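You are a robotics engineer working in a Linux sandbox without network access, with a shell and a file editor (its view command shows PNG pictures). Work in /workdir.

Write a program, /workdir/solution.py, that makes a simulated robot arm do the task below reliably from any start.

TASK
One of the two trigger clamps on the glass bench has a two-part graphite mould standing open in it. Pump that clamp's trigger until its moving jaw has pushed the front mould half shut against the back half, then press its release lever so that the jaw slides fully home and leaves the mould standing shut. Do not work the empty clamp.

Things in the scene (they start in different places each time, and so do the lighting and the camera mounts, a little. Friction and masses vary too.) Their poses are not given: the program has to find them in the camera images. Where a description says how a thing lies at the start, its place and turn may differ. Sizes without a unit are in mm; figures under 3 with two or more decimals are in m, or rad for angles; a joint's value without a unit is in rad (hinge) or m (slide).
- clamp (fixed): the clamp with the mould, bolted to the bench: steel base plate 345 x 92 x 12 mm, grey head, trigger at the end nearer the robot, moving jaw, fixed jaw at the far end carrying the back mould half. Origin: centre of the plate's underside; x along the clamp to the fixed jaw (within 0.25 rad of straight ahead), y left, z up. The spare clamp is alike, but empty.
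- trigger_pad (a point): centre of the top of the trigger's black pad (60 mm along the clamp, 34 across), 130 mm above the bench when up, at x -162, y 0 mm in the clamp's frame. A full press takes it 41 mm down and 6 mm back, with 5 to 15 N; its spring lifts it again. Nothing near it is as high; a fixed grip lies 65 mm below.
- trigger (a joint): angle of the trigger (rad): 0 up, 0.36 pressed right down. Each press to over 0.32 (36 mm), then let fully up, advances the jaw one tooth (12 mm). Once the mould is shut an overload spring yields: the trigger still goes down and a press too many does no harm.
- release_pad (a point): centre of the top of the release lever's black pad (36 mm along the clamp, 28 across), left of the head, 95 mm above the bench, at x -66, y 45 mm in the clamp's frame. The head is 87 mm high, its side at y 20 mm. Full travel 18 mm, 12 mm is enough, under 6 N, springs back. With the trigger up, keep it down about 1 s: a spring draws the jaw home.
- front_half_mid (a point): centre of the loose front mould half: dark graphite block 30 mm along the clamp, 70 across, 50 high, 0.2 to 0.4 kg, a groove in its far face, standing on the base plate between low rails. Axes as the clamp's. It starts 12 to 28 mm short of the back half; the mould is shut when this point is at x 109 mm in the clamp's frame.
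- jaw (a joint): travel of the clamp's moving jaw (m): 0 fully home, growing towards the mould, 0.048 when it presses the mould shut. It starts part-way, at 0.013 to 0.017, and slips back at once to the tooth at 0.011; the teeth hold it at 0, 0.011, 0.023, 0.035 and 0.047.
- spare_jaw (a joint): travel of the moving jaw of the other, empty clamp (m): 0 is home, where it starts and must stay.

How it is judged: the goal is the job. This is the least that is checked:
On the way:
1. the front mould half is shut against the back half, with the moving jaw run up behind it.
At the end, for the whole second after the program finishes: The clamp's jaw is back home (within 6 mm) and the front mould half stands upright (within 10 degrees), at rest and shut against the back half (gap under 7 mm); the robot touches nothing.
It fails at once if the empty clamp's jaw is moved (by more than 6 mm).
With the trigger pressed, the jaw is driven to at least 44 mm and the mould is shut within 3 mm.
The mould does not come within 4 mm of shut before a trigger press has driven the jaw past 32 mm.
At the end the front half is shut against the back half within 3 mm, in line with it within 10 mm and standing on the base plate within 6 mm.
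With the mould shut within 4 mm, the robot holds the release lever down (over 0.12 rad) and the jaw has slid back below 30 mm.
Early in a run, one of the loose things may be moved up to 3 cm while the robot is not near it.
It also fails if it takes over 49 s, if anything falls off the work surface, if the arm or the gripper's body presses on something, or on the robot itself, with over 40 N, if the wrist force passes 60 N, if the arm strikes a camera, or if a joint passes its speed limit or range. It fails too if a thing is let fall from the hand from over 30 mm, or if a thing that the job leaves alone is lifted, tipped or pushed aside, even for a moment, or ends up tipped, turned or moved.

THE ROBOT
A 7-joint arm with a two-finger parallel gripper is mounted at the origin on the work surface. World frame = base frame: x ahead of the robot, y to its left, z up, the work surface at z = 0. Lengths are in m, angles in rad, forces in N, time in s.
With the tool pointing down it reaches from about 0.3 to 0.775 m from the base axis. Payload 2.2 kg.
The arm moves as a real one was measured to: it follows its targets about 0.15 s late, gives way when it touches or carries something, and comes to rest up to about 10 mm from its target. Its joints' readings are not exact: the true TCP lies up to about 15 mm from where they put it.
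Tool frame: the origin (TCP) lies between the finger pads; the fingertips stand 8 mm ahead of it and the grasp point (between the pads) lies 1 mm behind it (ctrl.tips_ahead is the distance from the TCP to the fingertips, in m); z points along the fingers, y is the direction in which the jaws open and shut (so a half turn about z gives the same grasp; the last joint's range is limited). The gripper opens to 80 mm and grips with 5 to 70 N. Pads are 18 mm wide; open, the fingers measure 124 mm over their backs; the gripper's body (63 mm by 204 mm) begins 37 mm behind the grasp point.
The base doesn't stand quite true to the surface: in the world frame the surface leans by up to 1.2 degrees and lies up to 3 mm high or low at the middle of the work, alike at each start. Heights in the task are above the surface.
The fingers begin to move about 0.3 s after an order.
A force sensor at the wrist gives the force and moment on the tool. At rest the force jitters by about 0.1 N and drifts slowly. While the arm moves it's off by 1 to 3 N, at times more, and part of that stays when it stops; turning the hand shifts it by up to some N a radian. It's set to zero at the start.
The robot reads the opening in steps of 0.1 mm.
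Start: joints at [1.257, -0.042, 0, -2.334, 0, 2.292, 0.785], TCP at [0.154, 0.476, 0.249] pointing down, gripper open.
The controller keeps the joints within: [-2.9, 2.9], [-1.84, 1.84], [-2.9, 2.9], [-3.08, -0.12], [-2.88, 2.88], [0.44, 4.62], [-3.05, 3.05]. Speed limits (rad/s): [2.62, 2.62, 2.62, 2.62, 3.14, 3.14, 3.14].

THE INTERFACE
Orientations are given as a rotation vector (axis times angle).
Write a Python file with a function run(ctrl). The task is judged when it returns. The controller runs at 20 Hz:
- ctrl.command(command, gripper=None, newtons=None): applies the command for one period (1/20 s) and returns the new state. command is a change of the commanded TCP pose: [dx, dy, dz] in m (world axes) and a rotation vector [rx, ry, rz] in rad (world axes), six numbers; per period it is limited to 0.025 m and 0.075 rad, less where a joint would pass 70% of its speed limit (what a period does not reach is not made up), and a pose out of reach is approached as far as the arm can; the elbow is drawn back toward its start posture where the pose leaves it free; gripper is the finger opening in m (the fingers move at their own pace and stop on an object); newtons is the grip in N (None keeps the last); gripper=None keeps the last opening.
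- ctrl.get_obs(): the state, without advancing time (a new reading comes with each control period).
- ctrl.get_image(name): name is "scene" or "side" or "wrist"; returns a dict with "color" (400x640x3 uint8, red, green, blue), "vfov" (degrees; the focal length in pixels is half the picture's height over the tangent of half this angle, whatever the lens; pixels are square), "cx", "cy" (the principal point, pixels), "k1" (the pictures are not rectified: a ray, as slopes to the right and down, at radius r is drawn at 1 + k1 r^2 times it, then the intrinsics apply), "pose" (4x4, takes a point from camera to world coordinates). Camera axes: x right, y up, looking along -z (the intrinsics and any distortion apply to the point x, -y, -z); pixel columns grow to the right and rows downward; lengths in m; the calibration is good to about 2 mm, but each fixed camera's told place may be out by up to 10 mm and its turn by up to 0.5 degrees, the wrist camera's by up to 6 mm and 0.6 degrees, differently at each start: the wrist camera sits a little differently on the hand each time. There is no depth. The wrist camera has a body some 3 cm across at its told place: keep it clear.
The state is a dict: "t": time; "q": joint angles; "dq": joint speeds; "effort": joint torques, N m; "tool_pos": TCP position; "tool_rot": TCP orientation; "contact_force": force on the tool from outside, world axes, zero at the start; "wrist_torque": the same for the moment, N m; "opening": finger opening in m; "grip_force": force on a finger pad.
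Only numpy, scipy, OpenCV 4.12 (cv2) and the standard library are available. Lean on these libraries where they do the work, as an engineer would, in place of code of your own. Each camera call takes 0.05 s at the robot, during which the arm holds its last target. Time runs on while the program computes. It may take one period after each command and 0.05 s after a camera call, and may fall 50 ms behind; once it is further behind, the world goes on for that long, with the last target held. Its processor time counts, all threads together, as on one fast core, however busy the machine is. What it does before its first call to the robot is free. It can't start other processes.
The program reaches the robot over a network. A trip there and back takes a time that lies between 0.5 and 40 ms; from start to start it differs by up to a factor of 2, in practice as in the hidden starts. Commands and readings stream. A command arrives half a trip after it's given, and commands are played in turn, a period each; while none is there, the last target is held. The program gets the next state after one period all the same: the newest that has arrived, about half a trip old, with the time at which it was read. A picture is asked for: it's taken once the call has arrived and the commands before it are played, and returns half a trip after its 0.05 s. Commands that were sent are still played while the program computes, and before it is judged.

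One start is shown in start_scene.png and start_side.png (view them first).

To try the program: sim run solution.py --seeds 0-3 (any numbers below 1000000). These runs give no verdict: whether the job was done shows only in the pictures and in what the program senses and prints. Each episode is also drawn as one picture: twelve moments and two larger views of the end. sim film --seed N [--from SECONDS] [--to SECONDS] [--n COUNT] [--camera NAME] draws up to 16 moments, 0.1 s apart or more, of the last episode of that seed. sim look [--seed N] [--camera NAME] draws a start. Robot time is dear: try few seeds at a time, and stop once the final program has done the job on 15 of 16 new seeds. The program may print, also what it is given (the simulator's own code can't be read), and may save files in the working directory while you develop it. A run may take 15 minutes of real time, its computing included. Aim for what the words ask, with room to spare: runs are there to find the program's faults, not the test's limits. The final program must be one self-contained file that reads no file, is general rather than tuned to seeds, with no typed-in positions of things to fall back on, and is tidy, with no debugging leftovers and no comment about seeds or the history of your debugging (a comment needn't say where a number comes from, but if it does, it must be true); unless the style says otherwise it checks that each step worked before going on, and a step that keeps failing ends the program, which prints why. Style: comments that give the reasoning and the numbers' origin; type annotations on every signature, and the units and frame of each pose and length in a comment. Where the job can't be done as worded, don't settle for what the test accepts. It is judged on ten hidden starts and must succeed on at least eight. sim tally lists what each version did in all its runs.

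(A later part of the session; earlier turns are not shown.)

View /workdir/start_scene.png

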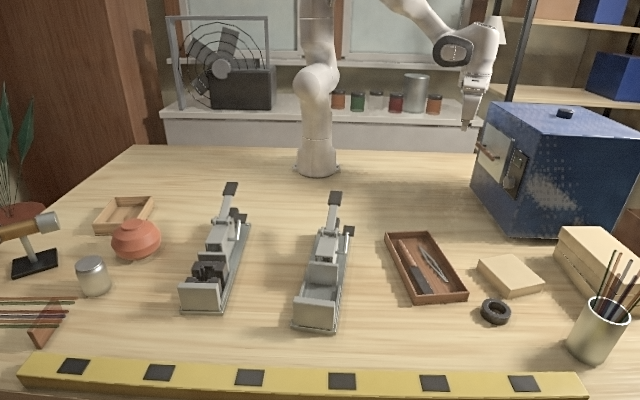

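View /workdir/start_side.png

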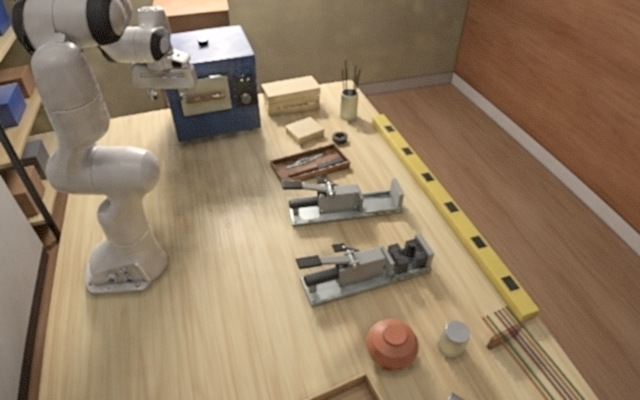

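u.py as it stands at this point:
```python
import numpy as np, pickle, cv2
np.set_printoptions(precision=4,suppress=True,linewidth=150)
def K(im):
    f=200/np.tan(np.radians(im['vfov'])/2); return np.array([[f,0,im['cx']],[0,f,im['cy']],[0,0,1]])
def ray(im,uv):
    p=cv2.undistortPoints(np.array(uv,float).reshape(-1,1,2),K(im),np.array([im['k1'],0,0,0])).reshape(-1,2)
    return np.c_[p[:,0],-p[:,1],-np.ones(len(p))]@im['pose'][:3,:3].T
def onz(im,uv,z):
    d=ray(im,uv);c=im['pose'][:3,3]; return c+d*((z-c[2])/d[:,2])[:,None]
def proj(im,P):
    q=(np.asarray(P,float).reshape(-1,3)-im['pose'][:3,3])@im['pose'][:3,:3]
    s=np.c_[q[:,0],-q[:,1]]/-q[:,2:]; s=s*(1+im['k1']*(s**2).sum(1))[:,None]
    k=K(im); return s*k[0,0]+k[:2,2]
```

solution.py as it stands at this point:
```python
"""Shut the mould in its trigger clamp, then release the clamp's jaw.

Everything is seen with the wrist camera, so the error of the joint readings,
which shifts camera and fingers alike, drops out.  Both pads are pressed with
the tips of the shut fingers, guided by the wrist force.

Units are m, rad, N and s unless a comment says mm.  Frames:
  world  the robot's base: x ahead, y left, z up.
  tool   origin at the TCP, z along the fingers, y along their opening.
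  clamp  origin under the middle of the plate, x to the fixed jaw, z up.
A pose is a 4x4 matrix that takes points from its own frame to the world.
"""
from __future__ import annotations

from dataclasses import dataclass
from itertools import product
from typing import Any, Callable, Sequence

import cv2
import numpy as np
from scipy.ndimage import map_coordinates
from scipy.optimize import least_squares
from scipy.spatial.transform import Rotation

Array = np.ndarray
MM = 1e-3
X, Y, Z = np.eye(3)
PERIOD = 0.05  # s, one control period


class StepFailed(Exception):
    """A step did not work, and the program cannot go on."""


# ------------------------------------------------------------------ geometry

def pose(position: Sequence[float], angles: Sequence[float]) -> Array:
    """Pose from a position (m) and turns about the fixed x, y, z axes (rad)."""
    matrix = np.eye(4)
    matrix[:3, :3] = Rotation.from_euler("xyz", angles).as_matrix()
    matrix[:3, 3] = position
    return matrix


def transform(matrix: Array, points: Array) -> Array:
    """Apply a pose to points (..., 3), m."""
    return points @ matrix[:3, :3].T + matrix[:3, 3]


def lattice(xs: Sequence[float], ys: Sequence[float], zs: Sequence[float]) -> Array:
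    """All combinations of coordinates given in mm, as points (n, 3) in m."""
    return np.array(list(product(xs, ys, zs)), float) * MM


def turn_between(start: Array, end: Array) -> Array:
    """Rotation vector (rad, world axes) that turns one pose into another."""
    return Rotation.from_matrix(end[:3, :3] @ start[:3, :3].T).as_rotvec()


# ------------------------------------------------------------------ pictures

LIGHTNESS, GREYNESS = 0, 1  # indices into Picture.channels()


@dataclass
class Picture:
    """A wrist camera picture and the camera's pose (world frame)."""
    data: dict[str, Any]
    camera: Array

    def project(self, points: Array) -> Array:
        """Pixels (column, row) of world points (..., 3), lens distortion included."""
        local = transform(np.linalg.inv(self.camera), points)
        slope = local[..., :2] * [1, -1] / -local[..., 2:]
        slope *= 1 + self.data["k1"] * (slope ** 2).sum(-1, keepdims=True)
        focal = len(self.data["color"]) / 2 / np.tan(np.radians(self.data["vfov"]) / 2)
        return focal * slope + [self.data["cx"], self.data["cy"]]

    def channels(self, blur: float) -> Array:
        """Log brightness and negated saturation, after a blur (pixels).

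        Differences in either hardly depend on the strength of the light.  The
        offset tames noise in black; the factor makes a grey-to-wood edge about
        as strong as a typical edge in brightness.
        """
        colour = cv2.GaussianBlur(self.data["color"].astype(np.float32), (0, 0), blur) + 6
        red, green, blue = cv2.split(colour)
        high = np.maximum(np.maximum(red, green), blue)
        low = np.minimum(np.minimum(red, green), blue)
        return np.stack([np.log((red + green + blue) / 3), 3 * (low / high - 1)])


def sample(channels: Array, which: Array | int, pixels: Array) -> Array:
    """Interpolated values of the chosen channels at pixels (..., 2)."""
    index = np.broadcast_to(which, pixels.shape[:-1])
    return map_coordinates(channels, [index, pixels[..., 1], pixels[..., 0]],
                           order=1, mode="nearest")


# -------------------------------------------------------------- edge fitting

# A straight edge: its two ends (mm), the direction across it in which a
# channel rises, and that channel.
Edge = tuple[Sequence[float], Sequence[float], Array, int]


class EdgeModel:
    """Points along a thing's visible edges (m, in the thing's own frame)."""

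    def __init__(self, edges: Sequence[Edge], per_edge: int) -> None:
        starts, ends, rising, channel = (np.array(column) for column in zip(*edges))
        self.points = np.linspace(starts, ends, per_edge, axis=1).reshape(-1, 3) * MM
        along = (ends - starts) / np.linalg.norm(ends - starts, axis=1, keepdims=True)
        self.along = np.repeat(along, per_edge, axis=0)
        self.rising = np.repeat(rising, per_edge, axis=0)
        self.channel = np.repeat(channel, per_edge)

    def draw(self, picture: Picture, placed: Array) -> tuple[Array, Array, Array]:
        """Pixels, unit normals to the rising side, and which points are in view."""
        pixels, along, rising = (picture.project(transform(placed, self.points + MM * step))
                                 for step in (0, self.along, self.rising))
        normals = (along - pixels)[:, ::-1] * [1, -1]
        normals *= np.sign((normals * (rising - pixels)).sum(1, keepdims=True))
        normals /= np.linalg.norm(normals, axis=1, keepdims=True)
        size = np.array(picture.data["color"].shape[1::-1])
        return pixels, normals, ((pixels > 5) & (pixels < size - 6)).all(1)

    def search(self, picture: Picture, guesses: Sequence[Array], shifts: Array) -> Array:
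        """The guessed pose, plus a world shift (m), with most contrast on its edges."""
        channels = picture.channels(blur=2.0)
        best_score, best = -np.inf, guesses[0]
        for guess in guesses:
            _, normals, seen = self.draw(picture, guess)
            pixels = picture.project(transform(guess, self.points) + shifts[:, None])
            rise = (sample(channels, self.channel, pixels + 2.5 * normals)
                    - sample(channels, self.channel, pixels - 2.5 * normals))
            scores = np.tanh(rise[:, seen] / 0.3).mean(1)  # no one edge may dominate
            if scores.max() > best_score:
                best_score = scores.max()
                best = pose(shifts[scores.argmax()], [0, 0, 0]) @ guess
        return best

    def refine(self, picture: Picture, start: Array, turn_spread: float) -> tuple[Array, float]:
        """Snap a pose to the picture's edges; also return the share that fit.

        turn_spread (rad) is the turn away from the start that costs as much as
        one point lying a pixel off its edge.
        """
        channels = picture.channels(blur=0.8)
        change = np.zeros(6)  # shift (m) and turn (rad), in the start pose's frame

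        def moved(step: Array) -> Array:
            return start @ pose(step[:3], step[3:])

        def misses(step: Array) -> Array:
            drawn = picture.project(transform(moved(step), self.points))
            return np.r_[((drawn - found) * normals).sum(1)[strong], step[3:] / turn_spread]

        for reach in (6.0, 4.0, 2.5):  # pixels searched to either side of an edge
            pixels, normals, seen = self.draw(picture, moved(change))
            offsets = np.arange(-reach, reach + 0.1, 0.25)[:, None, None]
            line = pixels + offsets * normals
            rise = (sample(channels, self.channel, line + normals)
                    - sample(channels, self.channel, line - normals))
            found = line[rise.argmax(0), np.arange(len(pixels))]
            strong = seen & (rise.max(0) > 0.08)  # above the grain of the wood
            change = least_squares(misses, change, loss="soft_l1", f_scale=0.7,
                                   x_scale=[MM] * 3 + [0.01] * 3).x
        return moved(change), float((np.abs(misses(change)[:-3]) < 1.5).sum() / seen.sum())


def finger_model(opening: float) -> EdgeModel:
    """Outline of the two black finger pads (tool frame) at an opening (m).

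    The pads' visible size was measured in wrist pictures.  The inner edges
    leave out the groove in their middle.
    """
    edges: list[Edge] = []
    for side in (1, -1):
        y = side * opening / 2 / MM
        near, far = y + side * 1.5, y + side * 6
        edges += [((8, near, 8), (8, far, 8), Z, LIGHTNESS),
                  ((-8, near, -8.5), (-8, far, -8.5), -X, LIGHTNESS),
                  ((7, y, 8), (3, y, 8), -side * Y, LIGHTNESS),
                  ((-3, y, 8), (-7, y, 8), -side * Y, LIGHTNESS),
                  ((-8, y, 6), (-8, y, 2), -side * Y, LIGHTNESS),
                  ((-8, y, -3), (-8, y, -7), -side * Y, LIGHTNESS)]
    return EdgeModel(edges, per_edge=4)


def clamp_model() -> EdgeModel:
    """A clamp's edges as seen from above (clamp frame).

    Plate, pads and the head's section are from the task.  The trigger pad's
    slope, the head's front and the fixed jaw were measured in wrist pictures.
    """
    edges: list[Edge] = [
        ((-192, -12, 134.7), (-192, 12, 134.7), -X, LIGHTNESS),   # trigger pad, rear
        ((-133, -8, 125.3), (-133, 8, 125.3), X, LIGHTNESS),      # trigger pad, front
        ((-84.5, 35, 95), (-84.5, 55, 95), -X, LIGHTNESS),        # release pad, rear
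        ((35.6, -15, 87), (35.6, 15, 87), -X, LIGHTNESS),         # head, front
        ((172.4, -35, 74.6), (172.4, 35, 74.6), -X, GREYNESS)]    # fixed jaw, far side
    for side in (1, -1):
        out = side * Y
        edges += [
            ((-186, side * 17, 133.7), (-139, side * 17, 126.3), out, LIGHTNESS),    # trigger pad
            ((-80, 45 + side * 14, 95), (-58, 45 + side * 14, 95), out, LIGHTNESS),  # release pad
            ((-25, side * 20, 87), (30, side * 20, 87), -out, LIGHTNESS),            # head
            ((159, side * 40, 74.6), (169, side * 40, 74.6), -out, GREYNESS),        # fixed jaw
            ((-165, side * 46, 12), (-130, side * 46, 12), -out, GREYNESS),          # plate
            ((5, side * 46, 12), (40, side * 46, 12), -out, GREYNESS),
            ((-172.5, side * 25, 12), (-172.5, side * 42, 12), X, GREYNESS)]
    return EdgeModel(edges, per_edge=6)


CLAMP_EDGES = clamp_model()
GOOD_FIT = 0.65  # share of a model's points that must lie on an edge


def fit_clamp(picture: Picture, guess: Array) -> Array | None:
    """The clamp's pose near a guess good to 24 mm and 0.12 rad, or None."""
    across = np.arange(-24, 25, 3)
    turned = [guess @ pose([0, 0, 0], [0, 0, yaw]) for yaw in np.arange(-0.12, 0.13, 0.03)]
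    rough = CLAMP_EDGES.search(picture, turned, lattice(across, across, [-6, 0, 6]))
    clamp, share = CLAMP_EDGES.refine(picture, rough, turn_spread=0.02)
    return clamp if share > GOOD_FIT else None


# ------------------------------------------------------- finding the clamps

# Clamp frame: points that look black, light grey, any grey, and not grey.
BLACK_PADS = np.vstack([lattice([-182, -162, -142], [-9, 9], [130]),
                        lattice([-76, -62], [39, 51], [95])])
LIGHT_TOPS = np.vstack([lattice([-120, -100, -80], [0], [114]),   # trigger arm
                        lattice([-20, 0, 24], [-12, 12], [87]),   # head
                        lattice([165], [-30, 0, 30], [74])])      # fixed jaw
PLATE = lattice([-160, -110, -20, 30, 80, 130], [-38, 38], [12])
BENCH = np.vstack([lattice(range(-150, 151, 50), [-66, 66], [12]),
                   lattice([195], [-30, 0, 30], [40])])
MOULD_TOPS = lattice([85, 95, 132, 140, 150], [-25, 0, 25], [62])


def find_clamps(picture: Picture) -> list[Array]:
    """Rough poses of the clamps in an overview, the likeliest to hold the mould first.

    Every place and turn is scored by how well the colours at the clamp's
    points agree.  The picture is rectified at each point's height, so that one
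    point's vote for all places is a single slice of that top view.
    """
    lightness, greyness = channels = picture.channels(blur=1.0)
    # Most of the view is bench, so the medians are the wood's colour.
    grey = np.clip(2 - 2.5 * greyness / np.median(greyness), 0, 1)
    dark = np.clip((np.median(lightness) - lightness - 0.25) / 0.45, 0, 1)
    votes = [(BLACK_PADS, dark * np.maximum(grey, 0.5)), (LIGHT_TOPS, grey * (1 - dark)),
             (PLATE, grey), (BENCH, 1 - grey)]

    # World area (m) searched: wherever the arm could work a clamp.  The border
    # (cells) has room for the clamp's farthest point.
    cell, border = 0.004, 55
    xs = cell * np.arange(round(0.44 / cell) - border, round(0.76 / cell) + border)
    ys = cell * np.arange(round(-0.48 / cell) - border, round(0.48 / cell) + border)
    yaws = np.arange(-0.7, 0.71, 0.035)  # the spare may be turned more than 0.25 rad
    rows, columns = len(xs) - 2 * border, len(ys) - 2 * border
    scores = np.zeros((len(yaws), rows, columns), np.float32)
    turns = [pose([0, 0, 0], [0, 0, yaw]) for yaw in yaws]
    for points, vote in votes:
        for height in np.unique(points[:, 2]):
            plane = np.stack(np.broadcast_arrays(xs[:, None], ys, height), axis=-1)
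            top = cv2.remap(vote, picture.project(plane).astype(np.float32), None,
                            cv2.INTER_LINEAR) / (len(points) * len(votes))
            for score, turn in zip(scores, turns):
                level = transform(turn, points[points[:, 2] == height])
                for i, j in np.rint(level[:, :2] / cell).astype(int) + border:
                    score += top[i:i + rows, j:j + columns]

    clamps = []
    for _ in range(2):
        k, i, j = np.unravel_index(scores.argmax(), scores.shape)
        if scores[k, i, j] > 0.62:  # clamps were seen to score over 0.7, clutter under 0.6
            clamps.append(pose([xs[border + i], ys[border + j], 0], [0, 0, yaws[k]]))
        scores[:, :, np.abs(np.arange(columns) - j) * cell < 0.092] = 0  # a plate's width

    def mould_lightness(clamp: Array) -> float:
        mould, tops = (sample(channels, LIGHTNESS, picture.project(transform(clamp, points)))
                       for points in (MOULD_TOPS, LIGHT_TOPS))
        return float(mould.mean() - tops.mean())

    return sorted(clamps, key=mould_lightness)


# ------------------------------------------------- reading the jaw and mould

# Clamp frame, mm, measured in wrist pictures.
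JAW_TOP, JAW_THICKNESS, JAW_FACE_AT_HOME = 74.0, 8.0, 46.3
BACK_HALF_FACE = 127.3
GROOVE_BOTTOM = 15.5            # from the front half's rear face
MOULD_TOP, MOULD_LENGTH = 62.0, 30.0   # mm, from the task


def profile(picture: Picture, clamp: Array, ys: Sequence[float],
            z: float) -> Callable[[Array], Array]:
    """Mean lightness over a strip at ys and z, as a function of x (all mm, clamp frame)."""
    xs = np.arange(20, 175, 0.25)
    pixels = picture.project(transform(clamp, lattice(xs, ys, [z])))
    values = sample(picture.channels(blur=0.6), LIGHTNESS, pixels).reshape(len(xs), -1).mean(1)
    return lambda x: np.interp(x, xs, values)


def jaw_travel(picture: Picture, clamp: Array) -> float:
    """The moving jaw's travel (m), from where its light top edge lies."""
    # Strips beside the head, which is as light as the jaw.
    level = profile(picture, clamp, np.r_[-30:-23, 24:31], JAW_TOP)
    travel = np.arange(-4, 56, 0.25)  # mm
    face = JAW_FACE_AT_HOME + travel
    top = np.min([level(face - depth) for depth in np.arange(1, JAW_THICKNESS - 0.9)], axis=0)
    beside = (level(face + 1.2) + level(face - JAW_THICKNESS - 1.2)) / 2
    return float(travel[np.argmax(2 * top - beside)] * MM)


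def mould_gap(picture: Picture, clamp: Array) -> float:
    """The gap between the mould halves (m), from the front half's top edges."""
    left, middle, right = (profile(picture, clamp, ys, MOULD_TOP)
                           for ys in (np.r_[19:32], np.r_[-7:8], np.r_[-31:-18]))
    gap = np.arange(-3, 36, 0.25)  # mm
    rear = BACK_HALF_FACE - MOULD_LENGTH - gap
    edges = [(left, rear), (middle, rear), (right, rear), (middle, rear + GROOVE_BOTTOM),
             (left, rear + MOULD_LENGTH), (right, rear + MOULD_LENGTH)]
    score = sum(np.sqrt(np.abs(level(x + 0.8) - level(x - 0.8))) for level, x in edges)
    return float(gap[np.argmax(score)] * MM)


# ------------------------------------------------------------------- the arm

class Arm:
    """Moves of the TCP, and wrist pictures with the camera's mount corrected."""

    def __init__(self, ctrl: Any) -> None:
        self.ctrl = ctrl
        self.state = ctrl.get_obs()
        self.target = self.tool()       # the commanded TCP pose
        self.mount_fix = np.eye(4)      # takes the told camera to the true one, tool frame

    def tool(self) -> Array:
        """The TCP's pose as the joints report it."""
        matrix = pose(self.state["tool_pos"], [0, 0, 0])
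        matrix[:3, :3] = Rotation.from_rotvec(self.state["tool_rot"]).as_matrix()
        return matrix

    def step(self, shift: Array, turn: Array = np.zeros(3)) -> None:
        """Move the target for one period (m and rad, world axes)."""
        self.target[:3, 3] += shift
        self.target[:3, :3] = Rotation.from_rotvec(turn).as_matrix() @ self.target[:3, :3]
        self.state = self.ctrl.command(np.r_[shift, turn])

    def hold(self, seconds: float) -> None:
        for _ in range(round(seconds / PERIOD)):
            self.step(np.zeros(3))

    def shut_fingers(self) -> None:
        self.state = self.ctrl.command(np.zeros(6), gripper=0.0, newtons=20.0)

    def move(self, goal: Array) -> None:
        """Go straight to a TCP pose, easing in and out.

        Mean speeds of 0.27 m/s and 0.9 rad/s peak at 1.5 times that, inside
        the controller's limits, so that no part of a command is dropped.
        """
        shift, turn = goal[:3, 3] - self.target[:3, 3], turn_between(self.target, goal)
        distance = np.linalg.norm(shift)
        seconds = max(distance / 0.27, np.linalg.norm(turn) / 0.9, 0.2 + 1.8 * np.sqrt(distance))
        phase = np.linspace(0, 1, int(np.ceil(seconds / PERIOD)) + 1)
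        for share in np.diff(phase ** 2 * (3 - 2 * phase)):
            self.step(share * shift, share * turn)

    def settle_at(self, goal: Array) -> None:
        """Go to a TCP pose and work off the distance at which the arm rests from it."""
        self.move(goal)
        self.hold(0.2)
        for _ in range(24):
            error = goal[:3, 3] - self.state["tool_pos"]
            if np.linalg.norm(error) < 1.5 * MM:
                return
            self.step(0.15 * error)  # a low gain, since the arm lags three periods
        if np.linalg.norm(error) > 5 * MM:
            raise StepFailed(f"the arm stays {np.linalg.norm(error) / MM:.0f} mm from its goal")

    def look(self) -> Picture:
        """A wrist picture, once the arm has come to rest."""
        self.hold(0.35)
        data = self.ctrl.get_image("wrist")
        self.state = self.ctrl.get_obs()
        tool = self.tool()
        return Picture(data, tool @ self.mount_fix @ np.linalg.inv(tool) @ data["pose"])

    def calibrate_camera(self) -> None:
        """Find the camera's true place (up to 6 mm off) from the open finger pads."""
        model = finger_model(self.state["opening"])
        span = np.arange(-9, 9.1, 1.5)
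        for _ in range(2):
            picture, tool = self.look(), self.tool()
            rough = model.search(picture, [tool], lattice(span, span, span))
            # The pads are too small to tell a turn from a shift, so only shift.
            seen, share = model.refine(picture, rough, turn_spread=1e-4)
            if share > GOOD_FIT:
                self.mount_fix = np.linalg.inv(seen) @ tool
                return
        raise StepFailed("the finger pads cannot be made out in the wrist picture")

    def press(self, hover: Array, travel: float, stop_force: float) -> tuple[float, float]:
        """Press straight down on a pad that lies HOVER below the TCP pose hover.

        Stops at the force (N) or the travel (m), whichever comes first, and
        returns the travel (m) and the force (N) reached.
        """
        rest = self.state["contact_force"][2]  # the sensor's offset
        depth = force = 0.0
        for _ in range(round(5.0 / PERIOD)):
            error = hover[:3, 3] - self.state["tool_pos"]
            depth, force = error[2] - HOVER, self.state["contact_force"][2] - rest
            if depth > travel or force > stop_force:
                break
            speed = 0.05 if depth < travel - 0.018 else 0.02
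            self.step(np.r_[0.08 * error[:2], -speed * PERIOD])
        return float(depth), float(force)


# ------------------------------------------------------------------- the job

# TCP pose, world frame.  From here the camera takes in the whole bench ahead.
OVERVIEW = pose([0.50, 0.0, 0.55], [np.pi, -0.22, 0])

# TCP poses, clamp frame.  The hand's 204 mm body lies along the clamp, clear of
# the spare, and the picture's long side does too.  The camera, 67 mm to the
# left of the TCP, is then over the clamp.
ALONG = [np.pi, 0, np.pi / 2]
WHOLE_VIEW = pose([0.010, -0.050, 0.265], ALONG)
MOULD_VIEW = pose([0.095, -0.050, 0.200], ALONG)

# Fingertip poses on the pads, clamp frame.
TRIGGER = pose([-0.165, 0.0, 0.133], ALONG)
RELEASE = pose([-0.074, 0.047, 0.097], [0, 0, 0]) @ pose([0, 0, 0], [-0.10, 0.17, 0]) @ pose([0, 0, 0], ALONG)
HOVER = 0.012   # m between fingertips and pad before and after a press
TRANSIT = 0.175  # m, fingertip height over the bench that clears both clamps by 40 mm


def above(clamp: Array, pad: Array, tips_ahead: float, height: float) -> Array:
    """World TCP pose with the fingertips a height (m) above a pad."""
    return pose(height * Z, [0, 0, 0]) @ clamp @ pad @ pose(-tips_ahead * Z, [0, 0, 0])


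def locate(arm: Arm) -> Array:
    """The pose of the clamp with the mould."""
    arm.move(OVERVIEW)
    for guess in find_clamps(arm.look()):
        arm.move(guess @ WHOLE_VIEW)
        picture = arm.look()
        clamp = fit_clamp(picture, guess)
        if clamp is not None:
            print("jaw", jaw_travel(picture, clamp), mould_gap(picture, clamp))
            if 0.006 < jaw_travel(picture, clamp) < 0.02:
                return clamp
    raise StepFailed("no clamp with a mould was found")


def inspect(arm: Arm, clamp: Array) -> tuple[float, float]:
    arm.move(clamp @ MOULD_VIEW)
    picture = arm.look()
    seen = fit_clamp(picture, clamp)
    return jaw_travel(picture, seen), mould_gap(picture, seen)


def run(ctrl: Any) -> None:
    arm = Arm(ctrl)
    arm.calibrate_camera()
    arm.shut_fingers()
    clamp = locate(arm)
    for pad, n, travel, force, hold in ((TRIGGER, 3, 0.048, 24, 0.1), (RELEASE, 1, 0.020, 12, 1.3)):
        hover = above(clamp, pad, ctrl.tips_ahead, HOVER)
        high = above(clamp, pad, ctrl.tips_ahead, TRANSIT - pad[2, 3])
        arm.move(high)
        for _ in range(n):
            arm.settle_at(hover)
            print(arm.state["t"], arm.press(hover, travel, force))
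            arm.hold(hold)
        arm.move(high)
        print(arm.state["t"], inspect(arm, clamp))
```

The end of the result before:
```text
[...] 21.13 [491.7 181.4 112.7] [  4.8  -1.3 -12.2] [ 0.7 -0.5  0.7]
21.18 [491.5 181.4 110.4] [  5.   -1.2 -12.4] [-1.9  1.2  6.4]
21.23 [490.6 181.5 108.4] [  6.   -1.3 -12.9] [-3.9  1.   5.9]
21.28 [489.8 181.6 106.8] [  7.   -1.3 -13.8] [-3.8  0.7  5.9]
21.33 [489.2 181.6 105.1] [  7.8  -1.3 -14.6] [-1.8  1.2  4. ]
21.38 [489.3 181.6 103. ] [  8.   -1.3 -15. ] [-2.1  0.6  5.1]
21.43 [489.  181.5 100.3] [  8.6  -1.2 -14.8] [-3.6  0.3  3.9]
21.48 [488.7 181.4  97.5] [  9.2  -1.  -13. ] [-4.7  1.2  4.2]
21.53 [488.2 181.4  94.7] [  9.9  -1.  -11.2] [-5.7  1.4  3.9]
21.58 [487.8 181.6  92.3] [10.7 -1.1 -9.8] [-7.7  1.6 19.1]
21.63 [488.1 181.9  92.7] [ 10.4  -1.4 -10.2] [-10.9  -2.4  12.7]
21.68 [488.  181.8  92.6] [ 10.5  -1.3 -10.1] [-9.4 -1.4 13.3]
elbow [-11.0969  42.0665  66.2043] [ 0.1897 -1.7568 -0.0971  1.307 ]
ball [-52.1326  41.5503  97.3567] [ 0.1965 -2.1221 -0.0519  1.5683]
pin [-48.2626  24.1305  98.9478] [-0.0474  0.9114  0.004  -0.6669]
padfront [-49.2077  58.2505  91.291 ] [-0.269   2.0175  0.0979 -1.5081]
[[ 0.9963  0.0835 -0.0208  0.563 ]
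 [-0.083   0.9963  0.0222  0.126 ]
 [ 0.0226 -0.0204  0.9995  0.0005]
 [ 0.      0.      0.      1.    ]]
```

```bash
cd /workdir; python3 - <<'E'
s=open('solution.py').read()
i=s.index('    def press(self')
s=s[:i]+'''    def press(self, pad: Pad, clamp: Array, seconds: float) -> bool:
        """Press a pad from HOVER above it, keep it down, and come back up.

        The lever's end stop is felt as a force well above its spring's.  True
        if the stop was met at about the depth where it belongs.
        """
        start = self.target.copy()
        start_height = self.state["tool_pos"][2]
        offset = self.state["contact_force"][2]  # the sensor keeps some after a move
        travel = -pad.stroke[2]
        along_arc = clamp[:3, :3] @ pad.stroke / travel
        depth = force = 0.0
        for _ in range(round(6.0 / PERIOD)):
            depth = start_height - self.state["tool_pos"][2] - HOVER
            force = self.state["contact_force"][2] - offset
            if force > pad.stop_force or depth > travel + DEPTH_SLACK:
                break
            # The stop is hard: meeting it at 55 mm/s was seen to give 40 N.  So
            # creep wherever it could be, going by the target, which leads the arm.
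            target_depth = start[2, 3] - self.target[2, 3] - HOVER
            speed = 0.05 if target_depth < travel - 0.008 else 0.016  # m/s
            self.step(speed * PERIOD * (along_arc if target_depth > 0 else -Z))
        stopped = force > pad.stop_force and abs(depth - travel) < DEPTH_SLACK
        if stopped:
            self.hold(seconds)
        else:
            print(f"The {pad.name}'s stop was not met: {force:.0f} N at {depth / MM:.0f} mm.")
        self.move(start)
        self.hold(0.3)  # for the arm to catch up and the lever to spring back
        return stopped


# ------------------------------------------------------------------- the job

# TCP pose, world frame.  From here the camera takes in the whole bench ahead.
OVERVIEW = pose([0.50, 0.0, 0.55], [np.pi, -0.22, 0])
# TCP poses, clamp frame.  The camera, 67 mm left of the TCP, is over the clamp.
WHOLE_VIEW = pose([0.010, -0.050, 0.265], ALONG)
MOULD_VIEW = pose([0.095, -0.050, 0.200], ALONG)
REACH = 0.745    # m from the base axis, safely short of the arm's 0.775
TRANSIT = 0.175  # m, fingertips over the bench: 40 mm above the triggers

TOOTH, LAST_TOOTH = 0.012, 0.047  # m of jaw travel, from the task
JAW_SLACK = 0.004  # m: a third of a tooth, against readings good to about 1 mm
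SHUT_GAP = 0.003   # m, from the task
TRIES = 3


@dataclass
class Sighting:
    """What one close picture tells: the clamp's pose, jaw travel (m) and mould gap (m)."""
    clamp: Array
    jaw: float
    gap: float


def inspect(arm: Arm, clamp: Array, view: Array) -> Sighting | None:
    """Look at a clamp from a view (clamp frame); None if no clamp is seen there."""
    goal = clamp @ view
    while np.linalg.norm(goal[:2, 3]) > REACH:
        goal[:3, 3] -= 0.005 * clamp[:3, 0]  # back along the clamp
    arm.move(goal)
    picture = arm.look()
    fitted = fit_clamp(picture, clamp)
    if fitted is None:
        return None
    seen = Sighting(fitted, jaw_travel(picture, fitted), mould_gap(picture, fitted))
    print(f"{arm.state['t']:.1f} s: jaw at {seen.jaw / MM:.1f} mm, gap {seen.gap / MM:.1f} mm.")
    return seen


def check(arm: Arm, clamp: Array) -> Sighting:
    """Read the jaw and the mould, from the other view if the first fails."""
    seen = inspect(arm, clamp, MOULD_VIEW) or inspect(arm, clamp, WHOLE_VIEW)
    if seen is None:
        raise StepFailed("the clamp can no longer be made out")
    return seen


def locate(arm: Arm) -> Sighting:
    """Find the clamp with the mould.

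    The dark mould picks it in the overview.  Before anything is touched its jaw
    must confirm that: it stands on the first tooth, while the spare's is home.
    """
    for _ in range(2):
        arm.move(OVERVIEW)
        for guess in find_clamps(arm.look()):
            seen = inspect(arm, guess, WHOLE_VIEW)
            if seen is not None and abs(seen.jaw - (LAST_TOOTH - 3 * TOOTH)) < JAW_SLACK:
                return seen
    raise StepFailed("no clamp with a mould was found")


def work_pad(arm: Arm, clamp: Array, pad: Pad, presses: int, seconds: float) -> bool:
    """Press a pad several times, for some seconds each; False once a press goes wrong."""
    touching = clamp @ pad.tips @ pose(-arm.ctrl.tips_ahead * Z, [0, 0, 0])  # TCP, world
    high = pose((TRANSIT - pad.tips[2, 3]) * Z, [0, 0, 0]) @ touching
    arm.move(high)
    arm.settle_at(pose(HOVER * Z, [0, 0, 0]) @ touching)
    pressed = all(arm.press(pad, clamp, seconds) for _ in range(presses))
    arm.move(high)
    return pressed


def relocate(arm: Arm, clamp: Array) -> Array:
    """The clamp's pose measured afresh, after a press that went wrong."""
    seen = inspect(arm, clamp, WHOLE_VIEW)
    return clamp if seen is None else seen.clamp


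def shut_mould(arm: Arm, clamp: Array, jaw: float) -> None:
    """Pump the jaw from its present travel (m) to the last tooth, where the mould is shut."""
    for _ in range(TRIES):
        presses = max(1, round((LAST_TOOTH - jaw) / TOOTH))
        if not work_pad(arm, clamp, TRIGGER, presses, seconds=0.2):
            clamp = relocate(arm, clamp)
        jaw = check(arm, clamp).jaw
        if jaw > LAST_TOOTH - JAW_SLACK:
            return
    raise StepFailed(f"the trigger does not drive the jaw past {jaw / MM:.0f} mm")


def release_jaw(arm: Arm, clamp: Array) -> Sighting:
    """Hold the release lever down until the jaw is home."""
    for attempt in range(TRIES):
        # The task asks for about 1 s; a jaw that stopped short gets longer.
        pressed = work_pad(arm, clamp, RELEASE, presses=1, seconds=1.5 + attempt)
        seen = check(arm, clamp)
        if seen.jaw < JAW_SLACK:
            return seen
        if not pressed:
            clamp = relocate(arm, clamp)
    raise StepFailed(f"the jaw stays {seen.jaw / MM:.0f} mm from home")


def run(ctrl: Any) -> None:
    """Do the job.  Every step leaves the hand clear of the clamps, even a failed one."""
    arm = Arm(ctrl)
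    try:
        arm.calibrate_camera()
        arm.shut_fingers()
        start = locate(arm)
        shut_mould(arm, start.clamp, start.jaw)
        end = release_jaw(arm, start.clamp)
        if end.gap > SHUT_GAP:
            raise StepFailed(f"the jaw is home, but the mould looks {end.gap / MM:.0f} mm open")
        print("Done: the mould is shut and the jaw is home.")
    except StepFailed as reason:
        print(f"Stopped: {reason}.")
'''
s=s.replace('''# ------------------------------------------------------------------- the arm
''','''# ------------------------------------------------------------------ the pads

@dataclass
class Pad:
    """A lever's pad and how to press it."""
    name: str
    tips: Array        # pose of the fingertips' middle at first touch, clamp frame
    stroke: Array      # m, clamp frame: how far the pad moves in a full press
    stop_force: float  # N: more than the lever needs, so only its end stop gives it


# Tool angles (rad, clamp frame): fingers down, the hand's 204 mm body along the
# clamp.  Across it, the body would reach over a spare that stands close by.
ALONG = [np.pi, 0, np.pi / 2]

# The shut fingertips are 27 mm long here, so they first meet the sloping pad
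# 3 mm above its centre's height.  The trigger takes up to 15 N.
TRIGGER = Pad("trigger", pose([-0.162, 0, 0.133], ALONG), np.array([-6, 0, -41]) * MM, 20.0)

# Upright, the hand's body would come down on the edge of the trigger pad, so
# it leans 0.17 rad forward and 0.1 rad outward.  The tips stay 8 mm behind the
# pad's centre, off the rod that ends on it.  The hinge lies 55 mm ahead of the
# pad and 30 mm lower, so the pad swings back too.  It takes under 6 N.
RELEASE = Pad("release lever",
              pose([-0.074, 0.046, 0.098], [-0.10, 0.17, 0]) @ pose([0, 0, 0], ALONG),
              np.array([-6, 0, -18]) * MM, 10.0)

HOVER = 0.018        # m from fingertips to pad between presses
DEPTH_SLACK = 0.014  # m by which a stop may be met early or late


# ------------------------------------------------------------------- the arm
''')
open('solution.py','w').write(s)
E
cat > st.py <<'E'
import pickle,sys,numpy as np
np.set_printoptions(precision=1,suppress=True,linewidth=150)
for f in sys.argv[1:]:
    S,I=pickle.load(open(f,'rb'));F=np.array([o['contact_force'] for c,o in S]);P=np.array([o['tool_pos'] for c,o in S])*1e3;t=np.array([o['t'] for c,o in S])
    from scipy.signal import find_peaks
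    print(f)
    for i in find_peaks(-P[:,2],prominence=25)[0]:
        j=i-np.argmax(P[i:i-70:-1,2]-P[i,2]>(48 if P[i,2]>96 else 26));k=slice(max(i-40,0),i+8)
        print('  t %.1f'%t[i],'above',P[j],'bottom',P[i],'Fmax',F[k][np.linalg.norm(F[k],axis=1).argmax()],'median Fz',np.median(F[i-30:i-12,2]).round(1))
E
cat solution.py wrap.py > dev.py; sim run dev.py --seeds 20-23; python3 st.py $(ls -tr d/run_* | tail -4)
```

```text
seed 20: ran (15.8 s, 0.82 s of it while the program computed)
  peaks (forces smoothed over 0.04 s; joint_speed as a share of its limit): {'wrist_N': 1.94, 'joint_speed': 0.45}
  printed:
    5.7 s: jaw at 0.2 mm, gap 27.5 mm.
    7.5 s: jaw at 0.2 mm, gap 5.5 mm.
    12.6 s: jaw at 0.2 mm, gap 27.2 mm.
    14.4 s: jaw at 0.5 mm, gap 0.5 mm.
    Stopped: no clamp with a mould was found.
    log 86674
seed 21: ran (15.33 s, 0.89 s of it while the program computed)
  peaks (forces smoothed over 0.04 s; joint_speed as a share of its limit): {'wrist_N': 1.47, 'joint_speed': 0.44}
  printed:
    5.5 s: jaw at 0.5 mm, gap 26.0 mm.
    7.2 s: jaw at 0.2 mm, gap -2.2 mm.
    12.1 s: jaw at 0.2 mm, gap 26.0 mm.
    13.8 s: jaw at 0.0 mm, gap -3.0 mm.
    Stopped: no clamp with a mould was found.
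    log 10645
seed 22: ran (14.86 s, 0.82 s of it while the program computed)
  peaks (forces smoothed over 0.04 s; joint_speed as a share of its limit): {'wrist_N': 1.44, 'joint_speed': 0.49}
  printed:
    5.7 s: jaw at -0.5 mm, gap 24.2 mm.
    7.3 s: jaw at -0.8 mm, gap 3.8 mm.
    11.8 s: jaw at -0.5 mm, gap 24.2 mm.
    13.4 s: jaw at 0.0 mm, gap 1.5 mm.
    Stopped: no clamp with a mould was found.
    log 97026
seed 23: ran (29.72 s, 0.8 s of it while the program computed)
  peaks (forces smoothed over 0.04 s; joint_speed as a share of its limit): {'wrist_N': 24.58, 'joint_speed': 0.41}
  printed:
    5.5 s: jaw at 11.0 mm, gap 22.0 mm.
    19.9 s: jaw at 47.8 mm, gap 1.5 mm.
    28.2 s: jaw at 1.0 mm, gap 0.2 mm.
    Done: the mould is shut and the jaw is home.
    log 30778
seed 20 drawn, picture: /workdir/pics/film_25_20.png
seed 21 drawn, picture: /workdir/pics/film_25_21.png
seed 22 drawn, picture: /workdir/pics/film_25_22.png
seed 23 drawn, picture: /workdir/pics/film_25_23.png
4 run
d/run_97026.pkl
  t 6.4 above [598.9 -52.9 314.7] bottom [619.8 -15.2 259. ] Fmax [0.3 2.7 1.1] median Fz -0.6
d/run_10645.pkl
  t 5.2 above [569.6  23.4 317.1] bottom [591.3  29.2 262.3] Fmax [ 2.6 -2.3  0.8] median Fz 0.9
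d/run_86674.pkl
  t 6.5 above [554.6 177.8 312.6] bottom [602.7  97.2 260.9] Fmax [2.5 4.1 1.6] median Fz -0.2
d/run_30778.pkl
  t 10.5 above [453.6 245.7 153.2] bottom [450.7 246.5 104.4] Fmax [-7.6 -3.2 23.3] median Fz 8.1
  t 13.9 above [451.9 247.5 104.6] bottom [451.9 247.5 104.6] Fmax [-7.1 -2.5 23. ] median Fz 8.7
  t 16.9 above [452.1 247.2 104.8] bottom [452.1 247.2 104.8] Fmax [-6.7 -2.4 21.4] median Fz 9.3
  t 24.7 above [549.4 277.5 121.1] bottom [542.8 278.   93.4] Fmax [-5.2  0.5 11.7] median Fz 8.7
```

```bash
cd /workdir; python3 -c "
from u import *
O=[]
for k in (86674,10645,97026):
  S,I=pickle.load(open(f'd/run_{k}.pkl','rb'))
  O.append(np.hstack([cv2.resize(i['color'][:190,200:540,::-1],None,fx=2.5,fy=2.5,interpolation=cv2.INTER_CUBIC) for i,o in I[2:4]]))
cv2.imwrite('m.png',np.vstack(O))"
```

View /workdir/m.png

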